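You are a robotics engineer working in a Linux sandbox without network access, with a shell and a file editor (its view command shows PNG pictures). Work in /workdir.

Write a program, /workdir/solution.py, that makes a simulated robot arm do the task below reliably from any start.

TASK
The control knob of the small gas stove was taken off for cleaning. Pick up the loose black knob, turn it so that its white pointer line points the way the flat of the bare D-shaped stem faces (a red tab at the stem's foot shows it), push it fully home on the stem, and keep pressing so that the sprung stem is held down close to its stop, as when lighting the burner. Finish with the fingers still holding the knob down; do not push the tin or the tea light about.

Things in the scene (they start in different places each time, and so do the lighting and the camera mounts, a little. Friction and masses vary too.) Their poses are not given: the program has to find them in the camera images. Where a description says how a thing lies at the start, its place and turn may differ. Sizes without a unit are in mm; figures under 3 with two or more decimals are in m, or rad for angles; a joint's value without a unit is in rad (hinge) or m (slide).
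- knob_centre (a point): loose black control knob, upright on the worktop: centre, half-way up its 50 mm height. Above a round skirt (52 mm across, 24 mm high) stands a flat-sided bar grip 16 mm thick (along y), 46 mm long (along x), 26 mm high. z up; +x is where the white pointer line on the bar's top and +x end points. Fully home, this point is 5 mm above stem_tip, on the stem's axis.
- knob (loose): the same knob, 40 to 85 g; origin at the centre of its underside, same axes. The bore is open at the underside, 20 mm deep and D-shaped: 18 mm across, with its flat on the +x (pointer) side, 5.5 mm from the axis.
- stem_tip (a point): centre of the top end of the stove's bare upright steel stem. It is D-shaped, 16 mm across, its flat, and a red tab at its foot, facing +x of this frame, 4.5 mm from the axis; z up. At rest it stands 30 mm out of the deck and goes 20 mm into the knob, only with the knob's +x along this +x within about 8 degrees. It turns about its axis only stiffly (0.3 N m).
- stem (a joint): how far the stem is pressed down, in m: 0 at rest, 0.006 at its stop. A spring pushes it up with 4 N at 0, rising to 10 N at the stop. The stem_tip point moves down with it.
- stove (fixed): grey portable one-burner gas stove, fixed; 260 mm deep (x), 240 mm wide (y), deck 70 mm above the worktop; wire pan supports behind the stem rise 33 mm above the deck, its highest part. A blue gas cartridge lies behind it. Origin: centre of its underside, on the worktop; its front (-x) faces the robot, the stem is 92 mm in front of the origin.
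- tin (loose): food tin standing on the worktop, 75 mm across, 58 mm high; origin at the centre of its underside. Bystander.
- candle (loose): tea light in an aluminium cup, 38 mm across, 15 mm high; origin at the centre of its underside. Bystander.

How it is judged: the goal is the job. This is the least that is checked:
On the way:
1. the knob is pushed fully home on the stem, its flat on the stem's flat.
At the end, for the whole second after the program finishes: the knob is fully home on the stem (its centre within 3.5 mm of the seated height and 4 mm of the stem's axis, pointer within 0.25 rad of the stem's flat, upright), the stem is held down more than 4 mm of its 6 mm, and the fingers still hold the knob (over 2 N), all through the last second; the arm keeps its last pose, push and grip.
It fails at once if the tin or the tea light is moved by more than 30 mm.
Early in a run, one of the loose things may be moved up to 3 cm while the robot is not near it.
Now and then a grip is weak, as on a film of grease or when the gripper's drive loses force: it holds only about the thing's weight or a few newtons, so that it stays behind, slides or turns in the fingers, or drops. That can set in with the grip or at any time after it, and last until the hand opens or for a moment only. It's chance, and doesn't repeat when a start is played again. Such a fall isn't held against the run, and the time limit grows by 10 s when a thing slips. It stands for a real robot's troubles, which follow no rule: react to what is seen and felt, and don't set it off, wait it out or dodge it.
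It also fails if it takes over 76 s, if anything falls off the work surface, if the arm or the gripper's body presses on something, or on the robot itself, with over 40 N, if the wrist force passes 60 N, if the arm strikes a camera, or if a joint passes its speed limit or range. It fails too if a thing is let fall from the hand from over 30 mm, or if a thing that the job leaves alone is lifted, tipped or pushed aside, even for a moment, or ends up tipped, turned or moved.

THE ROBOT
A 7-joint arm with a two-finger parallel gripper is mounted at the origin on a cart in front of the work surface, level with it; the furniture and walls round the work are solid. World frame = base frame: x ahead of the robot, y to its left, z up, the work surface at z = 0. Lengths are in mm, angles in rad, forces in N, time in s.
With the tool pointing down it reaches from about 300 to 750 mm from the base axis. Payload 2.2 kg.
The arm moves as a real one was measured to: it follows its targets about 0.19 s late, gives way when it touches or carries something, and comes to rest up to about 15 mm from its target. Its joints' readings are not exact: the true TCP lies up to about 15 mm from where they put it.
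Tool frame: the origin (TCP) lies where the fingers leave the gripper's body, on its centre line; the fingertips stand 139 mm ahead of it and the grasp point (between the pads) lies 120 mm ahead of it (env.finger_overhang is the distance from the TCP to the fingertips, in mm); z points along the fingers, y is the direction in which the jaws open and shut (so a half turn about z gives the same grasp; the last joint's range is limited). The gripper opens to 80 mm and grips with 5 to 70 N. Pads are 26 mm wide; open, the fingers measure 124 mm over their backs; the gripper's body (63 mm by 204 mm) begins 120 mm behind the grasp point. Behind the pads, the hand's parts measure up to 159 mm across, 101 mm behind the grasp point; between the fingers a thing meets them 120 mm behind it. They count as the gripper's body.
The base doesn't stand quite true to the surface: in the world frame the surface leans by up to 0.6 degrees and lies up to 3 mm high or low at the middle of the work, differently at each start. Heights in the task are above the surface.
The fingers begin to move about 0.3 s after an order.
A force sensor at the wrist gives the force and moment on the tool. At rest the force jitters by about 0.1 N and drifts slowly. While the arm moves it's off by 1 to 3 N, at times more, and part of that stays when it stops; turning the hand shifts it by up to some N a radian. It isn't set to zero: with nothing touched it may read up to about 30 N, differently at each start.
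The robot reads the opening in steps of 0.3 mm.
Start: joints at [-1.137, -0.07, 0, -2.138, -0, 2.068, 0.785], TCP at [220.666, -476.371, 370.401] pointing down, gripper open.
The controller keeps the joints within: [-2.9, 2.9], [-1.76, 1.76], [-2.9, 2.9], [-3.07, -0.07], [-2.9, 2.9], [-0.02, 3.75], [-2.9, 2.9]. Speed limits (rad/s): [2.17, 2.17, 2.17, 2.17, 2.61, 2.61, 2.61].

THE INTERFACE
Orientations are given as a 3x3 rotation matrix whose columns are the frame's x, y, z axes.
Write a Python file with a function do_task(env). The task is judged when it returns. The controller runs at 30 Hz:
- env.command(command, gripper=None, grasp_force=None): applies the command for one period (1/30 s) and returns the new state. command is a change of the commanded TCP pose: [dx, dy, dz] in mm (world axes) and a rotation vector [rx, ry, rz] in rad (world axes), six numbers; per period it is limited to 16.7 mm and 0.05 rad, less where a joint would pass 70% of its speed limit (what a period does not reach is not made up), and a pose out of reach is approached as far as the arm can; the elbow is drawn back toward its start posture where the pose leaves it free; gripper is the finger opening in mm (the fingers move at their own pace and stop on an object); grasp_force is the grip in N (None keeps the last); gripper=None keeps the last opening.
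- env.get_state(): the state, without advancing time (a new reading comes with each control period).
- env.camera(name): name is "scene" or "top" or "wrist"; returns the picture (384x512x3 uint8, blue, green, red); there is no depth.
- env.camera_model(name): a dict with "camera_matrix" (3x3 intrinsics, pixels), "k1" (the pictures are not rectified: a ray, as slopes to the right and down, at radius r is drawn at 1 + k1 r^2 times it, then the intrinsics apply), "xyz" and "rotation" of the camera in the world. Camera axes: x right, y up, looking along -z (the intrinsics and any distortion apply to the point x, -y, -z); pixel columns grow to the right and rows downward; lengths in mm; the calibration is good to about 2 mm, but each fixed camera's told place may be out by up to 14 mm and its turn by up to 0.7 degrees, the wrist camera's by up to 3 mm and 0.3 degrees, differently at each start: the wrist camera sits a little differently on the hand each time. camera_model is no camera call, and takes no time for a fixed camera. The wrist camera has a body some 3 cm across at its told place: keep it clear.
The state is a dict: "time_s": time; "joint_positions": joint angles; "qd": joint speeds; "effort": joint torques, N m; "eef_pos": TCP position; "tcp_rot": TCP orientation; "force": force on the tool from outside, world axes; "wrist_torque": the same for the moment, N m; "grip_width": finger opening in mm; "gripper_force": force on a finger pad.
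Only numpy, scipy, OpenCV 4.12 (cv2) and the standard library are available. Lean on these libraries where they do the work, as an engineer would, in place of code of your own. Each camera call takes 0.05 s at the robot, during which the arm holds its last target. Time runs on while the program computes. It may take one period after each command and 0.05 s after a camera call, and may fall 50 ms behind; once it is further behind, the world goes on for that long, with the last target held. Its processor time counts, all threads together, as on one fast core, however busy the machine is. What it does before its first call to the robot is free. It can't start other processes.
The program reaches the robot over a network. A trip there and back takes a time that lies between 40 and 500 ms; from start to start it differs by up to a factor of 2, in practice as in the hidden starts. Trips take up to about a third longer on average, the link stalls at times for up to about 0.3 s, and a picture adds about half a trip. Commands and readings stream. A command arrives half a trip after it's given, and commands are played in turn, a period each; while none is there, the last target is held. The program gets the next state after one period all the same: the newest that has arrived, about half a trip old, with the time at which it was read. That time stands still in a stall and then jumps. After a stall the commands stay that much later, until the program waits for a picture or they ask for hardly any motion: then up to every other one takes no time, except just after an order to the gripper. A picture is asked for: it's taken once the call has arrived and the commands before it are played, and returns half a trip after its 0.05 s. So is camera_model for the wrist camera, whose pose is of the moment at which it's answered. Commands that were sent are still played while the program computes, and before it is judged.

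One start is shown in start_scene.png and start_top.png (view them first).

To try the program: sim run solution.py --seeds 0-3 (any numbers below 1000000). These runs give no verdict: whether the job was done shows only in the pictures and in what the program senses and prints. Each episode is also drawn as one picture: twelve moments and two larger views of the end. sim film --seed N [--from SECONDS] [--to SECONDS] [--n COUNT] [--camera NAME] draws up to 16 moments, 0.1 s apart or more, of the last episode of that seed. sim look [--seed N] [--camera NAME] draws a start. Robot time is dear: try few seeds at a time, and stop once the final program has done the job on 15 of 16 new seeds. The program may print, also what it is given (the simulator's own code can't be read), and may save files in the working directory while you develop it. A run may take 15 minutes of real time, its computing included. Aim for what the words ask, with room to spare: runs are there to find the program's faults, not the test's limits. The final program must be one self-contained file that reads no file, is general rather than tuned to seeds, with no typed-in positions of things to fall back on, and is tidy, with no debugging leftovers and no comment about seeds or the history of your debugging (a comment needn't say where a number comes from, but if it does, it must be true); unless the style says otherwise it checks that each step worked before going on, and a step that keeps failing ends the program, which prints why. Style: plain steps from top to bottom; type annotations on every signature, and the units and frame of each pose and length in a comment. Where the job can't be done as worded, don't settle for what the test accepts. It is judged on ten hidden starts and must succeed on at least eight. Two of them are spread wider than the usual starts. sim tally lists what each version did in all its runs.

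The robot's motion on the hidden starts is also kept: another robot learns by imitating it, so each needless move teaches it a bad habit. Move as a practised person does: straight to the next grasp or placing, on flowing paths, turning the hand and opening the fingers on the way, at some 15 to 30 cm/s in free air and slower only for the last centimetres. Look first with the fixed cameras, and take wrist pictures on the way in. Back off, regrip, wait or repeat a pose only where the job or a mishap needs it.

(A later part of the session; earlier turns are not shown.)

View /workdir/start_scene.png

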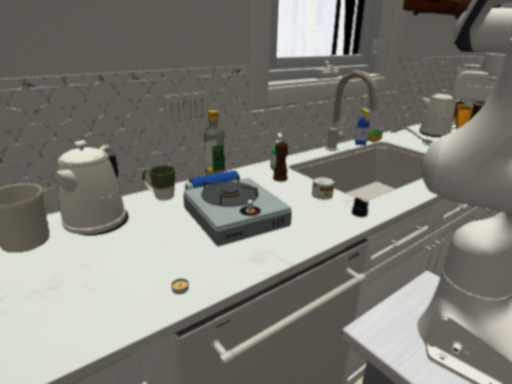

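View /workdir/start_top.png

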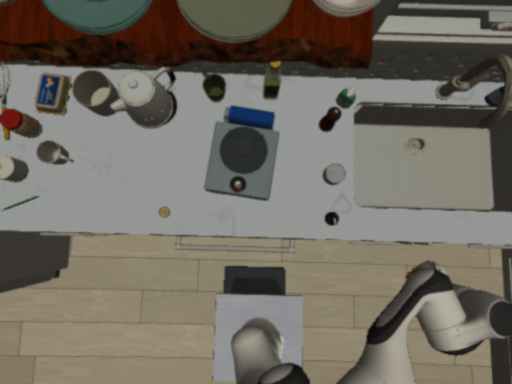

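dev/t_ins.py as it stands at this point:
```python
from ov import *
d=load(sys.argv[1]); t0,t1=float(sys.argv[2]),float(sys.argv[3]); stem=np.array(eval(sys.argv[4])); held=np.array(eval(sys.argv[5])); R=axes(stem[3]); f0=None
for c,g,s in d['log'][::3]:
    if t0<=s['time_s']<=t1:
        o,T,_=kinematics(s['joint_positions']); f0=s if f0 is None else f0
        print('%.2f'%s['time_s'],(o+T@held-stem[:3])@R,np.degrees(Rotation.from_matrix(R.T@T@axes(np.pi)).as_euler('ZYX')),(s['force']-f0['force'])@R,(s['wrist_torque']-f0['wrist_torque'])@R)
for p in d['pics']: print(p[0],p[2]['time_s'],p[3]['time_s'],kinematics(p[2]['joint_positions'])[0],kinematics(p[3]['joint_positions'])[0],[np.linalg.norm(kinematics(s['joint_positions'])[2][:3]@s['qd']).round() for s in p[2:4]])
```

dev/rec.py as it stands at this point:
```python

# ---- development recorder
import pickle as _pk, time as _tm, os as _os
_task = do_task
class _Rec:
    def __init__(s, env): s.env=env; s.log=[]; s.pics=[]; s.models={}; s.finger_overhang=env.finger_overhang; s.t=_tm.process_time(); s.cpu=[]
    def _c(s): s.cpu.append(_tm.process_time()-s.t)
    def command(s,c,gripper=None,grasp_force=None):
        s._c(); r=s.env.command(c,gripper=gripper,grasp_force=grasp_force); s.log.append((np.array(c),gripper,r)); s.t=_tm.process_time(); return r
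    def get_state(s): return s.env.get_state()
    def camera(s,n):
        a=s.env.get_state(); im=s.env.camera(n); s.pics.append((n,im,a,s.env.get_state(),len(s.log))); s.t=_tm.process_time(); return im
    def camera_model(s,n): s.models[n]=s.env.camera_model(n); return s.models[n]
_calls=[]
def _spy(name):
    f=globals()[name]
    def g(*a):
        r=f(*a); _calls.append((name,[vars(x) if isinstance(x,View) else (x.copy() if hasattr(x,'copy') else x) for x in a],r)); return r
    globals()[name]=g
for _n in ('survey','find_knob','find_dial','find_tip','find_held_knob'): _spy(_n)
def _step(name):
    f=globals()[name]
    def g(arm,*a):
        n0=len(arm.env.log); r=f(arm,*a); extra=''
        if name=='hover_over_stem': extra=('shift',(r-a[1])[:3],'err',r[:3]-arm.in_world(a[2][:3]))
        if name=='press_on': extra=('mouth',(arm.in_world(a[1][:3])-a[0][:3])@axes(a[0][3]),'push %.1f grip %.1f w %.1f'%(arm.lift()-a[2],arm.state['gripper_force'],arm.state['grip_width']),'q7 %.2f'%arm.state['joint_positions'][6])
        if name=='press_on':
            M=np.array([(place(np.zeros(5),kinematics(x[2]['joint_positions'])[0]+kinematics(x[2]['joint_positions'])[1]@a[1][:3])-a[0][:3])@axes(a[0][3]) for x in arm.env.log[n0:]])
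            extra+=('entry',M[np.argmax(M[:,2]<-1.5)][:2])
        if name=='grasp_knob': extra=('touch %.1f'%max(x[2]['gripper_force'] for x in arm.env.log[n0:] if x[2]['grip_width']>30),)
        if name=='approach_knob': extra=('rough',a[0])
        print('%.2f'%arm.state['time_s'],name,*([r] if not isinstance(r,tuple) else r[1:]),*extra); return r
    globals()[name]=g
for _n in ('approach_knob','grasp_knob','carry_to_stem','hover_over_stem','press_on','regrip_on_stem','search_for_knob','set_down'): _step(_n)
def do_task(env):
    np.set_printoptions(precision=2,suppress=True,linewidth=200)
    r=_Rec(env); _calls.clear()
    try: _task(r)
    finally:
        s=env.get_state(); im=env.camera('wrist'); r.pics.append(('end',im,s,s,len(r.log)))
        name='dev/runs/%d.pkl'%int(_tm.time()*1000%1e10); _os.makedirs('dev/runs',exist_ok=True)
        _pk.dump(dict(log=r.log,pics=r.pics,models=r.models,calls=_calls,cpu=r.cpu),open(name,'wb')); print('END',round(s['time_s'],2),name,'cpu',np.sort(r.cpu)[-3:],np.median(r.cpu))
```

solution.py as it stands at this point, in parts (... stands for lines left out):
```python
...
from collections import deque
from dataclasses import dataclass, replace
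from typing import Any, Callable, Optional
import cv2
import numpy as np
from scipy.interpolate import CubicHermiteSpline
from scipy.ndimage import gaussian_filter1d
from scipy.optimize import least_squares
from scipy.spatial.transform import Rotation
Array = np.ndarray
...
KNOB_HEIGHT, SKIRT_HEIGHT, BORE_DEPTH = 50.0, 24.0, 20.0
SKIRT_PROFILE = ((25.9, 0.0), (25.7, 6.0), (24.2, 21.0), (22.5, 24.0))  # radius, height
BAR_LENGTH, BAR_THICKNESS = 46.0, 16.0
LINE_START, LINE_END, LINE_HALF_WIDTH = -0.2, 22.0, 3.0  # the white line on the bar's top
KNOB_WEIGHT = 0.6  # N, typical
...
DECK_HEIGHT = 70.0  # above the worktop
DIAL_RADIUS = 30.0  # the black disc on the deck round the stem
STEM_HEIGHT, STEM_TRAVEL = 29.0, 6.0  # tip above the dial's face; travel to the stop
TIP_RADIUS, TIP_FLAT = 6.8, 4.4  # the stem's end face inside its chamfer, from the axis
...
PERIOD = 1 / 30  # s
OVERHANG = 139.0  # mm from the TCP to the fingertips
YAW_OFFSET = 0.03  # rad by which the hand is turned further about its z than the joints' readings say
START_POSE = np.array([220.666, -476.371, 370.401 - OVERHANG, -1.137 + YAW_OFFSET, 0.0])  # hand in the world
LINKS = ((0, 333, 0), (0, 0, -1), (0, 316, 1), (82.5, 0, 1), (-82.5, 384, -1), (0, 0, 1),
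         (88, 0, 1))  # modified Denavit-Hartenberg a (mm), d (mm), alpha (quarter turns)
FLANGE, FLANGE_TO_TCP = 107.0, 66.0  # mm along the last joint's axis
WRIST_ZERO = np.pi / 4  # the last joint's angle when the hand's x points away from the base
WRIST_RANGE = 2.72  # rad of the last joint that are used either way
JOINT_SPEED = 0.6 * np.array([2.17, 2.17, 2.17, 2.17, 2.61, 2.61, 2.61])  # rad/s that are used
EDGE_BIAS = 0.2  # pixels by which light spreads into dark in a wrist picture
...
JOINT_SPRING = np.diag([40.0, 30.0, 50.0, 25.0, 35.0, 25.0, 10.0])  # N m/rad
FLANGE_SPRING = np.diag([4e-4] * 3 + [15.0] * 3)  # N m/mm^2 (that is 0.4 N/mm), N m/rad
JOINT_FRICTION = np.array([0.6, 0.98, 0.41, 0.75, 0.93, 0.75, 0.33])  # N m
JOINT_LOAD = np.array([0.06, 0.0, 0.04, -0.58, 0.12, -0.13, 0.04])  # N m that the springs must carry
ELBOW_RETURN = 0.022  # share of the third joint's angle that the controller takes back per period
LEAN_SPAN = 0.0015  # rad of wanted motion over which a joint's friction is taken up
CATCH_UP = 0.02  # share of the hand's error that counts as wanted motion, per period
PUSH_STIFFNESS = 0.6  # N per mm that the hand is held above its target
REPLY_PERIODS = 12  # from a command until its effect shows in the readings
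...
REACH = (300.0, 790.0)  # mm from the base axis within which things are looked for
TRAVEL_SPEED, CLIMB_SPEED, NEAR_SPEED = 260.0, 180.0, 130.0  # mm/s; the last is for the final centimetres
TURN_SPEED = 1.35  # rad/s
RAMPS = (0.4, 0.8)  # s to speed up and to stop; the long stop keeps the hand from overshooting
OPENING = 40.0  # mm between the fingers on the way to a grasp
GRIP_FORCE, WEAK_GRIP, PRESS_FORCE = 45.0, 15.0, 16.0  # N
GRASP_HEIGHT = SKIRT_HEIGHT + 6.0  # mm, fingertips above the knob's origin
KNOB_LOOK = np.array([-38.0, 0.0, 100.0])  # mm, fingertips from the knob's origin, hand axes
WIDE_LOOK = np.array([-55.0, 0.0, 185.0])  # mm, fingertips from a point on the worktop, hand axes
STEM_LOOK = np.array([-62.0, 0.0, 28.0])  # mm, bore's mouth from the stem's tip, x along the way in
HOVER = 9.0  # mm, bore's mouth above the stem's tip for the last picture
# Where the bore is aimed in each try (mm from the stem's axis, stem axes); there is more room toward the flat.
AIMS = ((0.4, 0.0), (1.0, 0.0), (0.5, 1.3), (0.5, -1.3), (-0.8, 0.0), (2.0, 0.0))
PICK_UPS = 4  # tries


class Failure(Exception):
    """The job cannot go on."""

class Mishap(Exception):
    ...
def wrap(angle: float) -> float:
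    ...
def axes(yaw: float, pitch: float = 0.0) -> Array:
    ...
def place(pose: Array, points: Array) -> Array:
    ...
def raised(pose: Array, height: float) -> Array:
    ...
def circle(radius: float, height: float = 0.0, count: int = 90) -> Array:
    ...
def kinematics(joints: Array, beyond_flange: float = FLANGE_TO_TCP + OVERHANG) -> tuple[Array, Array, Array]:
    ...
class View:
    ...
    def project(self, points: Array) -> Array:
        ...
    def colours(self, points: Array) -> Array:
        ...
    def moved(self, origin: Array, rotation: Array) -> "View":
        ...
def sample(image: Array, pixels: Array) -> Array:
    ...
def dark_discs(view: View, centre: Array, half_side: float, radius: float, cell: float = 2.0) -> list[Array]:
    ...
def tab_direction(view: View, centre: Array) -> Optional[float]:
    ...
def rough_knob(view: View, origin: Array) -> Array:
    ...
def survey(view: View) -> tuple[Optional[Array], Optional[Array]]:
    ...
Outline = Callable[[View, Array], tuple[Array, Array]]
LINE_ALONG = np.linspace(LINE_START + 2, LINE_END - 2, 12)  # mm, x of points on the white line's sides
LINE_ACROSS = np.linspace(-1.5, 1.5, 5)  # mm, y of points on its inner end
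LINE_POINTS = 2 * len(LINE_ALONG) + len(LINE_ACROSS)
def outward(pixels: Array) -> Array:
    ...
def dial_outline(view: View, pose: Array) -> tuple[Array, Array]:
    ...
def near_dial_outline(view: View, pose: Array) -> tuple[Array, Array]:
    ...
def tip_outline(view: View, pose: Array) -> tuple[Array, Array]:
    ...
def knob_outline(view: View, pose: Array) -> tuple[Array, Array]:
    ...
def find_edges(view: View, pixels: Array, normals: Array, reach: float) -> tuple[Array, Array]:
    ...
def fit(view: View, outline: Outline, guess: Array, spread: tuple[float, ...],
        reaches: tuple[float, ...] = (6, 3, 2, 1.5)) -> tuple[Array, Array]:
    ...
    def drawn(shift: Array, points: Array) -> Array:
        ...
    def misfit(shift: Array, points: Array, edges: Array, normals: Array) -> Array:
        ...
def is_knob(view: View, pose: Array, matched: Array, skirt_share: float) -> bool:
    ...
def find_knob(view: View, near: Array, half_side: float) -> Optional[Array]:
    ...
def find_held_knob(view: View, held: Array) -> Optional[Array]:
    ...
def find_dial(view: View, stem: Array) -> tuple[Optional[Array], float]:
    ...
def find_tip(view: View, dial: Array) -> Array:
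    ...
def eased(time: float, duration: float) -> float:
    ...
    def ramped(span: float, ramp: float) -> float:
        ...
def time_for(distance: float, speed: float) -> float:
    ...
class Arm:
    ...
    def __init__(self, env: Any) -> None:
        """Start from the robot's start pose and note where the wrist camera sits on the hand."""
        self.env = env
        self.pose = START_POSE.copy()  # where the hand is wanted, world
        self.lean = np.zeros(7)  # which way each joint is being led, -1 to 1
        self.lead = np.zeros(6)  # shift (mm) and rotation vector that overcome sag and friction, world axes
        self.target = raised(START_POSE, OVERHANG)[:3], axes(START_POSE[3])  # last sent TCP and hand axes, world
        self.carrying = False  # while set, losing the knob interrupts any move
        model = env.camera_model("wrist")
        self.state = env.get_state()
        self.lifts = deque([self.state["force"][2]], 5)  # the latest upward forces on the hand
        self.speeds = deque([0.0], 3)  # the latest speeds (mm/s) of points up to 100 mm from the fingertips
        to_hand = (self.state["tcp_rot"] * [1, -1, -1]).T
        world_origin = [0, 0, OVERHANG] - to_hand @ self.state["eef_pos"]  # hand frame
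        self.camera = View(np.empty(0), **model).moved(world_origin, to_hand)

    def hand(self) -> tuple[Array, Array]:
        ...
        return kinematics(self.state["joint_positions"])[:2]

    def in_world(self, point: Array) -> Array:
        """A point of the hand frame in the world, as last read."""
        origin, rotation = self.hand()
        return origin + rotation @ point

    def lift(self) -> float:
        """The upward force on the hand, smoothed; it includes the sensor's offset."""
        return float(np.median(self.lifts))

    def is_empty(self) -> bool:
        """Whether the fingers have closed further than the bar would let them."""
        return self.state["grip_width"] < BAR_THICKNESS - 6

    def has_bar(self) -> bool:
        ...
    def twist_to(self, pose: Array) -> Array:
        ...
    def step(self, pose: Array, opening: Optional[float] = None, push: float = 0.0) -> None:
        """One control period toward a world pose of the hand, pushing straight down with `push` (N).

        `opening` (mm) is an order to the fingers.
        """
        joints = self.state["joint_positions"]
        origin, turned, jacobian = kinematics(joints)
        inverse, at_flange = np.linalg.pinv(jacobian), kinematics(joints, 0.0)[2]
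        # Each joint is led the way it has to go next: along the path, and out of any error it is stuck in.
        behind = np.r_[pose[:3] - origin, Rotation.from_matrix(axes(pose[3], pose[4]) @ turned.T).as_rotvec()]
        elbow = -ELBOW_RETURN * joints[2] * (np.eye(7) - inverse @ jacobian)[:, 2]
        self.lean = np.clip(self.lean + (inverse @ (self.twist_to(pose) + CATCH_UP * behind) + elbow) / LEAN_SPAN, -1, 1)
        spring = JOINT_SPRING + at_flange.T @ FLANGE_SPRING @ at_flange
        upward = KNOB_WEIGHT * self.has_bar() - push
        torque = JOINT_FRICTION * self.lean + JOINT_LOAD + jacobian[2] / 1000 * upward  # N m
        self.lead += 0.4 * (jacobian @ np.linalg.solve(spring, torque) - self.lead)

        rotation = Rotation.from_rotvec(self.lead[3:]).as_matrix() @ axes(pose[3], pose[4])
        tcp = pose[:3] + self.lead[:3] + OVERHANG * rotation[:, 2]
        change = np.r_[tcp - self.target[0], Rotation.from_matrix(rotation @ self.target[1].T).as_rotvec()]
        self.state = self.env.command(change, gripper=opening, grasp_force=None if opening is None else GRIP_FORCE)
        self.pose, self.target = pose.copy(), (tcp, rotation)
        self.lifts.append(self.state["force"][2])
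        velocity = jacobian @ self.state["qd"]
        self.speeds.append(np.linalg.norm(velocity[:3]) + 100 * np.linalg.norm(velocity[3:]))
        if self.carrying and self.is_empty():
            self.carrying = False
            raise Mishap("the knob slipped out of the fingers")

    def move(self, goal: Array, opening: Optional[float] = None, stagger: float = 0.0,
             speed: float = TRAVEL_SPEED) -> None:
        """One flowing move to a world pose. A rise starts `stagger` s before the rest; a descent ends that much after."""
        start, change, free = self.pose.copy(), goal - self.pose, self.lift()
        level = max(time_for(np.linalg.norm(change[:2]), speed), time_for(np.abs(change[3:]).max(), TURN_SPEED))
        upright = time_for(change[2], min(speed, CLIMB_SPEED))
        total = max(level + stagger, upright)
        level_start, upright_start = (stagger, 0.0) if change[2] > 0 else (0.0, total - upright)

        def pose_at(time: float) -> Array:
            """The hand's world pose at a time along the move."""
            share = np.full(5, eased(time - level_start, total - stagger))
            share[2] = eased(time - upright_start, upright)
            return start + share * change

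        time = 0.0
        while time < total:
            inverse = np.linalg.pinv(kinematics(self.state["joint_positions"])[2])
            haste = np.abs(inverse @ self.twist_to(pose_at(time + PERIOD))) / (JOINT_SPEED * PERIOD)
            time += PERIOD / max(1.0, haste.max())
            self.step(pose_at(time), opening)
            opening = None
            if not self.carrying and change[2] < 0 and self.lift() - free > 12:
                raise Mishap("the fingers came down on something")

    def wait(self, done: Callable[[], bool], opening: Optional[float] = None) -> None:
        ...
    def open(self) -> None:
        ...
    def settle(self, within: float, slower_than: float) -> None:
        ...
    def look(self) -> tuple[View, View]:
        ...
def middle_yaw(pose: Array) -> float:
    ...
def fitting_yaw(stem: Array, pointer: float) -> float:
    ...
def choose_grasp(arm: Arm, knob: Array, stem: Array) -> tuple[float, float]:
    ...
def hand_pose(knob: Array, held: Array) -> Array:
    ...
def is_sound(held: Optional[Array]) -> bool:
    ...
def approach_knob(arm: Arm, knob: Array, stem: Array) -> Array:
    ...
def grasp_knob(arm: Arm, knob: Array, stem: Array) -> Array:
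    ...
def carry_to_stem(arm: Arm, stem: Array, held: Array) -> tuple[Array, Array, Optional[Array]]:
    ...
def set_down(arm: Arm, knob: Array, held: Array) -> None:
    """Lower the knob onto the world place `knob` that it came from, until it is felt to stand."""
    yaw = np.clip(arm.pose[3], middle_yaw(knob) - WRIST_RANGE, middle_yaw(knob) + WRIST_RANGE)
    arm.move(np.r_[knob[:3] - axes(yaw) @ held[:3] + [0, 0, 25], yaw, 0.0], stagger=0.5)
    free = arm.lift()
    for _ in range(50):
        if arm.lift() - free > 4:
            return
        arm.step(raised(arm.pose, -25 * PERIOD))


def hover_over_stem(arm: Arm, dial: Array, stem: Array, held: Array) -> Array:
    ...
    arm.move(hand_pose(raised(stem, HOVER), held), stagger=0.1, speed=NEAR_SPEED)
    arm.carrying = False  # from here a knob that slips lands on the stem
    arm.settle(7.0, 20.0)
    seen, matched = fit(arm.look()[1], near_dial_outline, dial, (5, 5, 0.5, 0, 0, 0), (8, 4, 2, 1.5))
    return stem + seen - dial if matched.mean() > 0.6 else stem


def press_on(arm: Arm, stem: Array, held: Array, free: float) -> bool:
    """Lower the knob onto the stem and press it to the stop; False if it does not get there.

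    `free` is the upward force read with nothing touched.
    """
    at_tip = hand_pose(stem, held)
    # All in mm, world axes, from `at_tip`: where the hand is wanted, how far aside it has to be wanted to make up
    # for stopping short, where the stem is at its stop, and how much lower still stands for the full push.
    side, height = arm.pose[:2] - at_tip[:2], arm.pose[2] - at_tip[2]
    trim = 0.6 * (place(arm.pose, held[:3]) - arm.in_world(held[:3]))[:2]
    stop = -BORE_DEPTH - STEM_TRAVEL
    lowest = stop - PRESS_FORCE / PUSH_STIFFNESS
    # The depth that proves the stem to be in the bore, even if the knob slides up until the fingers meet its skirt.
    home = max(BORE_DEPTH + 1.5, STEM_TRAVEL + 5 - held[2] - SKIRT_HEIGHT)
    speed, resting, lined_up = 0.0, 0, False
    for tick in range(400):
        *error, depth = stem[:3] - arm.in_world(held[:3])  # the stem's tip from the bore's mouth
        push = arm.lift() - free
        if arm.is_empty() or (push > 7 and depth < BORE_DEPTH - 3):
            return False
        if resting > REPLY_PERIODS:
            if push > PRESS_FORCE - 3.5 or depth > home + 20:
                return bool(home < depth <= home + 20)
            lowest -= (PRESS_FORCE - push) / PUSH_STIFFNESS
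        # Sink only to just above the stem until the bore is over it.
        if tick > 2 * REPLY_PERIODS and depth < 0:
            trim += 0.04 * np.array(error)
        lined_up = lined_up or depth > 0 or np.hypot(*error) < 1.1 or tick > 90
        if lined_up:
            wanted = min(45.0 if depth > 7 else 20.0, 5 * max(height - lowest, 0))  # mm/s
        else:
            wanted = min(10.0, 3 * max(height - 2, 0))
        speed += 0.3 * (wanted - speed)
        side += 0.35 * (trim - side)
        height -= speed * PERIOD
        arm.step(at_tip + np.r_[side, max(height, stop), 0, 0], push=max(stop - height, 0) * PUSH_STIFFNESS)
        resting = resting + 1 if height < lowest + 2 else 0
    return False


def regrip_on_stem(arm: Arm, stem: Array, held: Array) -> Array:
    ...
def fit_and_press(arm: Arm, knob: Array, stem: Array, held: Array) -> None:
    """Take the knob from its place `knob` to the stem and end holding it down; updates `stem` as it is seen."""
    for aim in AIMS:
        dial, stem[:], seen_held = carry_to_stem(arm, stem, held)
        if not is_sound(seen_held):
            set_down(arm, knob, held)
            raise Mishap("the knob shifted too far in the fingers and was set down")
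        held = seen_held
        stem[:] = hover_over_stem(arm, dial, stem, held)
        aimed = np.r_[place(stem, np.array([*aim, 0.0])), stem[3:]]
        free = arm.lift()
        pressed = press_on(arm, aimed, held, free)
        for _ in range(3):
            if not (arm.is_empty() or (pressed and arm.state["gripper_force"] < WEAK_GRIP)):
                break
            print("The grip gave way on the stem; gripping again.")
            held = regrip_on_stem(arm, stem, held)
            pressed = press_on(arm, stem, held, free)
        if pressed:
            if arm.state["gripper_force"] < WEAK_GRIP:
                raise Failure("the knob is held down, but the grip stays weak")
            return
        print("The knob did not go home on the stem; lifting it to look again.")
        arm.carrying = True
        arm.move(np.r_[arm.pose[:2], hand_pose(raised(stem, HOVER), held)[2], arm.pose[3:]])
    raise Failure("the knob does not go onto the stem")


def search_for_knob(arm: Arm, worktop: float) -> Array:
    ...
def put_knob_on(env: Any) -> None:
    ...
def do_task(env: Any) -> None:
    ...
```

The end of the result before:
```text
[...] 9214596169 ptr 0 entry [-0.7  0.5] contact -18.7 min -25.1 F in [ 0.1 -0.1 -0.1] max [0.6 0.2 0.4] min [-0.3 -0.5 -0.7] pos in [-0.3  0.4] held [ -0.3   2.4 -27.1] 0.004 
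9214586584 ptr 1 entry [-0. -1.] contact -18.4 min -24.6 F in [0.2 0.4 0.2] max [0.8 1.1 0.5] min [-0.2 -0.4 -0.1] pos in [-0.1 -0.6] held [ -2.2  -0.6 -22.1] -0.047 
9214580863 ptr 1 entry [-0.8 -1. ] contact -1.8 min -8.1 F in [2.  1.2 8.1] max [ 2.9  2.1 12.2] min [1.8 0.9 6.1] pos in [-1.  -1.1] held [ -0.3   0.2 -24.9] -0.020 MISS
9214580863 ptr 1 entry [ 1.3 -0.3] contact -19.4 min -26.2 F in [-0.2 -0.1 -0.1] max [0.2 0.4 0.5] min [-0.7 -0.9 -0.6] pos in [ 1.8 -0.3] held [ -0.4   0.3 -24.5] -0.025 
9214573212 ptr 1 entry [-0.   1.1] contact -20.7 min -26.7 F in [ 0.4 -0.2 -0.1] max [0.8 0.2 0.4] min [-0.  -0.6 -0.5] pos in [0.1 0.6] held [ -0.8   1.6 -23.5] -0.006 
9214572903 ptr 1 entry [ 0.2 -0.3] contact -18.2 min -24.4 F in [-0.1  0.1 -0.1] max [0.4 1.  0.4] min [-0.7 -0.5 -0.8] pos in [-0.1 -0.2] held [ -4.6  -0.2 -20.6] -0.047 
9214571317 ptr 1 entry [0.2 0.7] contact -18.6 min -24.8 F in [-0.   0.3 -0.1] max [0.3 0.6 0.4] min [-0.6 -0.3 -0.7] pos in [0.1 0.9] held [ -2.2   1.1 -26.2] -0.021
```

```bash
cd /workdir && python3 - <<'E'
s=open('solution.py').read()
def r(a,b):
    global s
    assert s.count(a)==1,(a,s.count(a)); s=s.replace(a,b)
r('''        self.lifts = deque([self.state["force"][2]], 5)  # the latest upward forces on the hand
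''','''        self.forces = deque([self.state["force"]], 5)  # the latest forces on the hand, world axes
''')
r('''    def lift(self) -> float:
        """The upward force on the hand, smoothed; it includes the sensor's offset."""
        return float(np.median(self.lifts))
''','''    def force(self) -> Array:
        """The force on the hand (N, world axes), smoothed; it includes the sensor's offset."""
        return np.median(self.forces, axis=0)
''')
r('''self.lifts.append(self.state["force"][2])''','''self.forces.append(self.state["force"])''')
r("goal - self.pose, self.lift()","goal - self.pose, self.force()")
r("self.lift() - free > 12","(self.force() - free)[2] > 12")
r('''    free = arm.lift()
    for _ in range(50):
        if arm.lift() - free > 4:''','''    free = arm.force()
    for _ in range(50):
        if (arm.force() - free)[2] > 4:''')
r('''        free = arm.lift()
        pressed''','''        free = arm.force()
        pressed''')
r("held: Array, free: float) -> bool:","held: Array, free: Array) -> bool:")
r("`free` is the upward force read with nothing touched.","`free` is the force read with nothing touched (N, world axes).")
r('''    speed, resting, lined_up = 0.0, 0, False
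''','''    speed, resting, catches, lined_up = 0.0, 0, 0, False
''')
r('''        push = arm.lift() - free
        if arm.is_empty() or (push > 7 and depth < BORE_DEPTH - 3):
            return False
''','''        *sideways, push = arm.force() - free
        caught = push > 3.5 and depth < BORE_DEPTH - 3  # the bore's rim stands on the stem
        catches += caught
        if arm.is_empty() or catches > 50 or (caught and push > 20):
            return False
''')
r('''        # Sink only to just above the stem until the bore is over it.
        if tick > 2 * REPLY_PERIODS and depth < 0:
            trim += 0.04 * np.array(error)
        lined_up = lined_up or depth > 0 or np.hypot(*error) < 1.1 or tick > 90
        if lined_up:
            wanted = min(45.0 if depth > 7 else 20.0, 5 * max(height - lowest, 0))  # mm/s
        else:
            wanted = min(10.0, 3 * max(height - 2, 0))
''','''        if tick > 2 * REPLY_PERIODS and depth < 0:
            trim += 0.04 * np.array(error)
        lined_up = lined_up or depth > 0 or np.hypot(*error) < 1.1 or tick > 90
        if caught:  # stop sinking, and go where the stem's chamfer pushes the knob
            wanted = 0.0  # mm/s
            trim += 0.06 * np.array(sideways)
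        elif lined_up:
            wanted = min(45.0 if depth > 7 else 20.0, 5 * max(height - lowest, 0))
        else:  # sink only to just above the stem until the bore is over it
            wanted = min(10.0, 3 * max(height - 2, 0))
''')
r("AIMS = ((0.4, 0.0), (1.0, 0.0), (0.5, 1.3), (0.5, -1.3), (-0.8, 0.0), (2.0, 0.0))","AIMS = ((0.8, 0.0), (1.3, 0.0), (0.8, 1.3), (0.8, -1.3), (-0.5, 0.0), (2.3, 0.0))")
open('solution.py','w').write(s)
s=open('dev/rec.py').read()
r("arm.lift()-a[2]","(arm.force()-a[2])[2]")
open('dev/rec.py','w').write(s)
E
cat >> dev/fault.py <<'E'
if FAULT[0]=='aim': AIMS=(FAULT[1],)+AIMS
E
mk(){ (cat solution.py dev/rec.py; echo "FAULT=$2"; cat dev/fault.py) > $1; }
mk fa.py "('aim',(-1.0,0))"; mk fb.py "('aim',(0.8,2.8))"
sim run fa.py --seeds 26; sim run fb.py --seeds 28
```

```text
seed 26: ran (23.37 s)
  peaks (forces smoothed over 0.04 s; joint_speed as a share of its limit): {'wrist_N': 17.3, 'joint_speed': 0.42}
  printed:
    4.65 approach_knob [617.57 300.31   5.95   4.26   0.  ] rough [575.   297.     0.     4.19   0.  ]
    7.14 grasp_knob [ -1.14   0.93 -28.76   3.14  -0.01] touch 0.0
    9.74 carry_to_stem [486.34  52.3  107.27  -2.67   0.  ] [ -1.14   0.85 -28.51   3.14  -0.01]
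    11.59 hover_over_stem [486.3   52.05 105.16  -2.67   0.  ] shift [-0.03 -0.25 -2.11] err [-0.7   0.05 -9.21]
    14.44 press_on False mouth [-1.2   0.48 -2.99] push 8.1 grip 44.9 w 13.9 q7 0.45 entry [-1.26  0.49]
    The knob did not go home on the stem; lifting it to look again.
    16.98 carry_to_stem [486.05  51.61 107.08  -2.69   0.  ] [ -1.14   0.98 -28.42   3.14  -0.01]
    18.82 hover_over_stem [486.65  52.16 106.63  -2.69   0.  ] shift [ 0.6   0.55 -0.45] err [-0.85  0.2  -8.2 ]
    21.69 press_on True mouth [  0.18   0.18 -27.02] push 17.8 grip 45.0 w 13.9 q7 0.46 entry [-0.01 -0.02]
    Done: the knob is home on the stem and held down.
    END 21.69 dev/runs/9215513410.pkl cpu [0.03 0.03 0.04] 0.0
seed 26 drawn, picture: /workdir/pics/film_36_26.png
1 run
seed 28: ran (25.3 s, 0.06 s of it while the program computed)
  peaks (forces smoothed over 0.04 s; joint_speed as a share of its limit): {'wrist_N': 17.55, 'joint_speed': 0.49}
  printed:
    3.49 approach_knob [ 622.8  -249.57   11.6     4.96    0.  ] rough [ 611.   -225.      0.      5.15    0.  ]
    6.01 grasp_knob [  0.77   2.19 -30.91  -0.    -0.02] touch 0.0
    10.56 carry_to_stem [464.75  34.6  107.82   2.68   0.  ] [  0.88   2.26 -30.63  -0.    -0.01]
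    12.48 hover_over_stem [464.69  35.86 107.71   2.68   0.  ] shift [-0.05  1.26 -0.12] err [ 0.16  1.91 -7.28]
    15.58 press_on False mouth [-1.62 -0.84 -5.6 ] push 6.8 grip 45.0 w 13.9 q7 -1.79 entry [-0.75 -0.3 ]
    The knob did not go home on the stem; lifting it to look again.
    17.99 carry_to_stem [464.61  34.39 108.45   2.68   0.  ] [  0.83   2.22 -30.87  -0.    -0.01]
    19.84 hover_over_stem [464.57  36.3  108.22   2.68   0.  ] shift [-0.04  1.91 -0.23] err [ 0.07  1.08 -7.2 ]
    23.57 press_on True mouth [ -0.5   -0.31 -26.74] push 18.0 grip 45.0 w 13.9 q7 -1.78 entry [ 0.08 -0.39]
    Done: the knob is home on the stem and held down.
    END 23.57 dev/runs/9215534270.pkl cpu [0.03 0.03 0.05] 0.0
seed 28 drawn, picture: /workdir/pics/film_37_28.png
1 run
```

```bash
cd /workdir/dev && python3 t_ins.py 9215513410 11.6 14.6 "[486.3,52.05,105.16,-2.67,0]" "[-1.14,0.85,-28.51]" | head -30;  python3 t_ins.py 9215534270 12.5 15.7 "[464.69,35.86,107.71,2.68,0]" "[0.88,2.26,-30.63]" | head -32;python3 t_ins.py 9215534270 19.9 23.7 "[464.57,36.3,108.22,2.68,0]" "[0.83,2.22,-30.87]" | head -38
```

```text
11.70 [-0.61  0.38  9.21] [-0.18  0.39 -0.06] [0. 0. 0.] [0. 0. 0.]
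11.81 [-0.61  0.38  9.21] [-0.18  0.39 -0.06] [ 0.09 -0.03  0.15] [ 0.01  0.01 -0.01]
11.86 [-0.6   0.39  9.21] [-0.18  0.39 -0.06] [0.2  0.02 0.21] [-0.    0.01 -0.02]
11.86 [-0.6   0.39  9.21] [-0.18  0.39 -0.06] [0.2  0.02 0.21] [-0.    0.01 -0.02]
12.12 [-1.26  0.26  9.12] [-0.18  0.48 -0.04] [ 0.31 -0.19  0.07] [-0.01  0.01 -0.01]
12.20 [-1.36  0.23  8.78] [-0.18  0.48 -0.04] [ 0.05 -0.39 -0.17] [-0.    0.   -0.01]
12.32 [-1.48  0.23  8.03] [-0.18  0.5  -0.03] [ 0.33 -0.15 -0.02] [-0.    0.01 -0.02]
12.41 [-1.6   0.2   6.85] [-0.18  0.53 -0.03] [-0.04 -0.09 -0.22] [-0.    0.01 -0.02]
12.52 [-1.56  0.18  4.78] [-0.17  0.54 -0.03] [-0.08  0.27  0.46] [ 0.   -0.01 -0.02]
12.62 [-1.49  0.19  2.63] [-0.18  0.53 -0.03] [0.63 0.23 0.7 ] [ 0.01 -0.02 -0.01]
12.72 [-1.62  0.22  0.71] [-0.16  0.54 -0.03] [ 1.39 -0.27  4.25] [-0.12 -0.32 -0.01]
12.82 [-1.77  0.27  0.63] [-0.17  0.56 -0.03] [ 1.25 -0.63  4.25] [-0.13 -0.39 -0.01]
12.91 [-2.03  0.38  0.64] [-0.17  0.62 -0.02] [ 1.03 -0.34  4.08] [-0.09 -0.31 -0.01]
13.01 [-2.23  0.41  0.25] [-0.16  0.7   0.  ] [ 1.26 -0.23  4.79] [-0.12 -0.37 -0.02]
13.11 [-2.21  0.41 -0.63] [-0.16  0.76  0.02] [ 1.26 -0.24  5.7 ] [-0.15 -0.44 -0.01]
13.21 [-2.3   0.48 -1.49] [-0.16  0.82  0.04] [ 1.17 -0.77  6.52] [-0.17 -0.51 -0.01]
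13.32 [-2.28  0.49 -2.09] [-0.16  0.86  0.05] [ 1.7  -0.56  6.78] [-0.17 -0.54 -0.01]
13.41 [-2.28  0.48 -2.25] [-0.16  0.87  0.06] [ 1.63 -0.58  7.21] [-0.19 -0.54 -0.01]
13.51 [-2.27  0.48 -2.35] [-0.16  0.88  0.06] [ 1.71 -0.73  7.17] [-0.18 -0.53 -0.01]
13.61 [-2.28  0.51 -2.41] [-0.16  0.89  0.07] [ 1.52 -0.52  7.33] [-0.19 -0.53 -0.01]
13.72 [-2.25  0.49 -2.5 ] [-0.16  0.9   0.07] [ 1.59 -0.64  7.13] [-0.19 -0.51 -0.01]
13.82 [-2.25  0.5  -2.54] [-0.17  0.9   0.08] [ 1.45 -0.63  7.36] [-0.19 -0.5  -0.02]
13.91 [-2.25  0.5  -2.6 ] [-0.16  0.91  0.08] [ 1.45 -0.73  7.09] [-0.19 -0.49 -0.01]
14.01 [-2.25  0.47 -2.68] [-0.16  0.92  0.09] [ 1.54 -0.85  7.35] [-0.19 -0.49 -0.02]
14.11 [-2.23  0.5  -2.75] [-0.16  0.92  0.09] [ 1.53 -0.64  7.4 ] [-0.2  -0.47 -0.01]
14.21 [-2.24  0.47 -2.81] [-0.16  0.93  0.1 ] [ 1.22 -0.51  7.54] [-0.2  -0.46 -0.02]
14.32 [-2.23  0.49 -2.9 ] [-0.16  0.94  0.11] [ 1.14 -0.6   7.68] [-0.2  -0.44 -0.01]
14.42 [-2.23  0.47 -2.97] [-0.15  0.94  0.11] [ 1.19 -0.53  7.79] [-0.19 -0.44 -0.01]
14.49 [-2.2   0.48 -3.03] [-0.16  0.95  0.11] [ 1.32 -0.59  7.71] [-0.2  -0.43 -0.01]
top 0.0833 0.3583 [ 220.89 -476.83  232.32] [ 220.91 -476.82  232.34] [np.float64(1.0), np.float64(1.0)]
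12.54 [-0.65  1.69  7.28] [-179.67   -0.49   -0.07] [0. 0. 0.] [0. 0. 0.]
12.65 [-0.62  1.6   7.29] [-179.67   -0.49   -0.07] [ 0.2   0.04 -0.06] [ 0. -0. -0.]
12.72 [-0.61  1.6   7.31] [-179.67   -0.5    -0.07] [0.2  0.09 0.1 ] [ 0.01  0.   -0.  ]
12.83 [-0.66  1.67  7.32] [-179.67   -0.5    -0.07] [ 0.32 -0.09  0.09] [-0.01 -0.    0.  ]
12.94 [-0.53  2.05  7.14] [-179.66   -0.48   -0.09] [ 0.31 -0.01 -0.04] [-0.    0.01  0.  ]
13.05 [-0.35  2.44  6.73] [-179.66   -0.5    -0.09] [-0.08 -0.1   0.16] [-0.01  0.01 -0.01]
13.15 [-0.08  2.7   6.03] [-179.67   -0.52   -0.09] [ 0.01 -0.55 -0.15] [-0.  0.  0.]
13.25 [0.16 2.84 5.35] [-179.67   -0.55   -0.08] [0.32 0.12 0.22] [ 0.01 -0.01 -0.  ]
13.35 [0.34 2.9  4.61] [-179.67   -0.57   -0.07] [ 0.27 -0.04  0.03] [ 0.   -0.01 -0.  ]
13.45 [0.35 2.9  3.64] [-179.67   -0.58   -0.07] [ 0.27 -0.3   0.36] [ 0.   -0.01 -0.01]
13.54 [0.29 2.85 2.43] [-179.68   -0.59   -0.06] [-0.01  0.17 -0.05] [-0.   -0.02 -0.01]
13.65 [0.2  2.85 0.58] [-179.68   -0.6    -0.05] [ 0.25 -0.18  0.73] [ 0.   -0.04 -0.01]
13.75 [ 0.02  2.5  -1.16] [-179.68   -0.63   -0.02] [ 0.3  -0.26  0.37] [-0.02 -0.01 -0.01]
13.84 [-0.11  2.43 -2.6 ] [-179.67   -0.64   -0.02] [0.63 0.4  3.68] [ 0.11 -0.3  -0.  ]
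13.94 [-0.51  2.25 -2.54] [-179.68   -0.71    0.01] [0.55 0.39 3.48] [ 0.09 -0.24 -0.  ]
14.05 [-0.85  2.12 -2.73] [-179.69   -0.8     0.05] [0.77 0.3  3.98] [ 0.1  -0.27  0.  ]
14.14 [-0.85  2.09 -3.51] [-179.69   -0.85    0.07] [0.88 0.09 4.39] [ 0.13 -0.32 -0.01]
14.25 [-0.89  2.02 -4.53] [-179.69   -0.91    0.1 ] [ 1.22 -0.25  5.17] [ 0.16 -0.39 -0.  ]
14.35 [-0.93  2.   -5.06] [-179.69   -0.94    0.11] [1.13 0.18 5.57] [ 0.17 -0.43 -0.  ]
14.44 [-0.91  1.99 -5.16] [-179.69   -0.94    0.12] [1.19 0.4  6.04] [ 0.17 -0.45 -0.  ]
14.54 [-0.92  2.03 -5.18] [-179.69   -0.94    0.12] [1.21 0.44 5.72] [ 0.17 -0.45  0.01]
14.63 [-0.92  1.99 -5.19] [-179.69   -0.95    0.13] [1.25 0.34 5.99] [ 0.17 -0.44  0.  ]
14.74 [-0.92  1.97 -5.22] [-179.69   -0.95    0.14] [1.36 0.34 5.93] [ 0.18 -0.43  0.  ]
14.83 [-0.91  1.98 -5.26] [-179.69   -0.96    0.14] [1.16 0.33 6.06] [ 0.17 -0.41  0.  ]
14.95 [-0.89  1.97 -5.3 ] [-179.69   -0.96    0.14] [1.33 0.49 5.96] [ 0.18 -0.41 -0.  ]
15.03 [-0.91  1.98 -5.32] [-179.7    -0.97    0.15] [1.25 0.56 5.95] [ 0.17 -0.4  -0.01]
15.12 [-0.89  1.97 -5.37] [-179.7    -0.97    0.15] [1.03 0.53 6.2 ] [ 0.17 -0.39  0.  ]
15.24 [-0.86  1.99 -5.44] [-179.69   -0.97    0.15] [1.15 0.31 6.32] [ 0.17 -0.39  0.  ]
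15.34 [-0.87  1.97 -5.48] [-179.7    -0.98    0.16] [1.13 0.28 6.17] [ 0.16 -0.37  0.  ]
15.45 [-0.87  1.99 -5.53] [-179.7    -0.98    0.16] [1.   0.31 6.37] [ 0.17 -0.37  0.01]
15.55 [-0.84  1.98 -5.59] [-179.7    -0.99    0.17] [1.23 0.29 6.46] [ 0.15 -0.36 -0.01]
15.64 [-0.85  1.96 -5.61] [-179.69   -0.99    0.18] [1.05 0.37 6.48] [ 0.14 -0.36 -0.  ]
19.97 [-0.43  1.    7.21] [-179.86   -0.43    0.06] [0. 0. 0.] [0. 0. 0.]
20.05 [-0.39  0.98  7.18] [-179.85   -0.43    0.06] [ 0.09 -0.01 -0.05] [ 0.01  0.   -0.01]
20.17 [-0.4   1.    7.18] [-179.86   -0.43    0.06] [-0.09  0.21  0.1 ] [ 0.01 -0.   -0.01]
20.25 [-0.4   0.97  7.2 ] [-179.88   -0.43    0.06] [0.05 0.12 0.11] [0.01 0.   0.  ]
20.37 [-0.42  1.    7.17] [-179.92   -0.44    0.06] [ 0.09 -0.02  0.19] [ 0.01  0.   -0.  ]
20.45 [-0.51  1.13  6.99] [-179.92   -0.47    0.03] [0.08 0.13 0.05] [0.01 0.01 0.  ]
20.57 [-0.58  1.43  6.35] [-179.92   -0.53    0.  ] [-0.19 -0.13  0.15] [ 0.01 -0.   -0.01]
20.66 [-0.52  1.56  5.51] [-179.92   -0.55   -0.02] [0.13 0.06 0.43] [ 0.02 -0.02 -0.  ]
20.77 [-0.45  1.58  4.4 ] [-179.92   -0.56   -0.03] [0.33 0.27 0.28] [ 0.01 -0.   -0.  ]
20.87 [-0.38  1.51  3.44] [-179.91   -0.55   -0.05] [0.15 0.02 0.33] [ 0. -0.  0.]
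20.95 [-0.32  1.41  2.76] [-179.9    -0.55   -0.05] [ 0.17 -0.05  0.19] [ 0.   -0.01 -0.01]
21.05 [-0.26  1.31  2.16] [-179.89   -0.54   -0.06] [-0.27 -0.12  0.6 ] [ 0.01 -0.01  0.  ]
21.16 [-0.16  1.13  1.75] [-179.89   -0.54   -0.07] [ 0.1  -0.03  0.39] [ 0.01 -0.01 -0.01]
21.25 [-0.05  0.95  1.57] [-179.89   -0.54   -0.07] [ 0.04 -0.24  0.2 ] [ 0.01 -0.   -0.01]
21.37 [0.14 0.68 1.45] [-179.88   -0.54   -0.07] [-0.03  0.15 -0.07] [ 0.01 -0.01 -0.  ]
21.47 [0.33 0.45 1.38] [-179.87   -0.54   -0.08] [0.34 0.05 0.41] [ 0.01 -0.01 -0.01]
21.56 [0.48 0.24 1.37] [-179.87   -0.54   -0.08] [ 0.13 -0.14  0.45] [ 0.   -0.01  0.01]
21.67 [0.63 0.04 1.31] [-179.86   -0.55   -0.08] [-0.   -0.1   0.45] [ 0.   -0.01 -0.01]
21.74 [ 0.69 -0.12  1.18] [-179.87   -0.57   -0.07] [ 0.21 -0.19  0.55] [ 0.01 -0.01 -0.01]
21.86 [ 0.77 -0.3   0.27] [-179.86   -0.61   -0.05] [0.1  0.07 0.79] [ 0.   -0.01 -0.  ]
21.96 [ 0.86 -0.36 -1.32] [-179.87   -0.63   -0.05] [ 0.13 -0.15 -0.03] [ 0.02 -0.01 -0.  ]
22.02 [ 0.9  -0.38 -2.64] [-179.87   -0.63   -0.05] [ 0.25 -0.27 -0.32] [-0.   -0.02 -0.  ]
22.17 [ 0.28 -0.62 -4.11] [-179.87   -0.73   -0.01] [0.16 0.24 0.98] [0.03 0.06 0.  ]
22.23 [ 0.21 -0.49 -5.32] [-179.88   -0.74   -0.01] [ 0.42 -0.17  0.46] [0.03 0.04 0.  ]
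22.35 [ 0.3  -0.21 -8.67] [-179.88   -0.72   -0.03] [-0.16 -0.3   0.43] [0.01 0.07 0.  ]
22.47 [  0.25  -0.21 -11.54] [-179.88   -0.7    -0.03] [-0.4  -0.02  0.34] [0.   0.07 0.  ]
22.55 [  0.2   -0.27 -13.34] [-179.88   -0.69   -0.04] [-0.02 -0.12  0.47] [ 0.01  0.06 -0.  ]
22.66 [  0.2   -0.33 -15.58] [-179.88   -0.69   -0.04] [ 0.12 -0.35 -0.01] [0.01 0.06 0.  ]
22.75 [  0.19  -0.39 -17.88] [-179.87   -0.71   -0.02] [-0.4  -0.16 -0.1 ] [0.02 0.06 0.  ]
22.87 [ -0.    -0.51 -21.22] [-179.87   -0.77    0.01] [0.85 1.   4.6 ] [ 0.2  -0.32 -0.  ]
22.97 [  0.08  -0.51 -21.97] [-179.88   -0.76   -0.01] [0.34 0.61 5.68] [ 0.17 -0.24 -0.01]
23.07 [  0.16  -0.44 -22.41] [-179.88   -0.76   -0.  ] [ 0.23 -0.    6.55] [ 0.07 -0.07 -0.01]
23.16 [  0.24  -0.41 -23.73] [-179.89   -0.76    0.  ] [-0.55 -0.2   7.49] [ 0.    0.06 -0.01]
23.25 [  0.28  -0.39 -25.5 ] [-179.89   -0.72   -0.01] [ 0.06 -0.22  9.44] [-0.04  0.14 -0.01]
23.34 [  0.24  -0.36 -26.7 ] [-179.89   -0.69   -0.02] [ 1.91  0.83 16.02] [ 0.32 -0.61 -0.  ]
23.47 [  0.28  -0.37 -26.72] [-179.89   -0.68   -0.02] [ 1.51  0.98 17.02] [ 0.31 -0.46  0.  ]
23.57 [  0.3   -0.32 -26.74] [-179.89   -0.68   -0.03] [ 1.41  0.83 17.92] [ 0.29 -0.38 -0.  ]
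top 0.1083 0.425 [ 220.92 -476.81  232.33] [ 220.93 -476.83  232.35] [np.float64(1.0), np.float64(1.0)]
```

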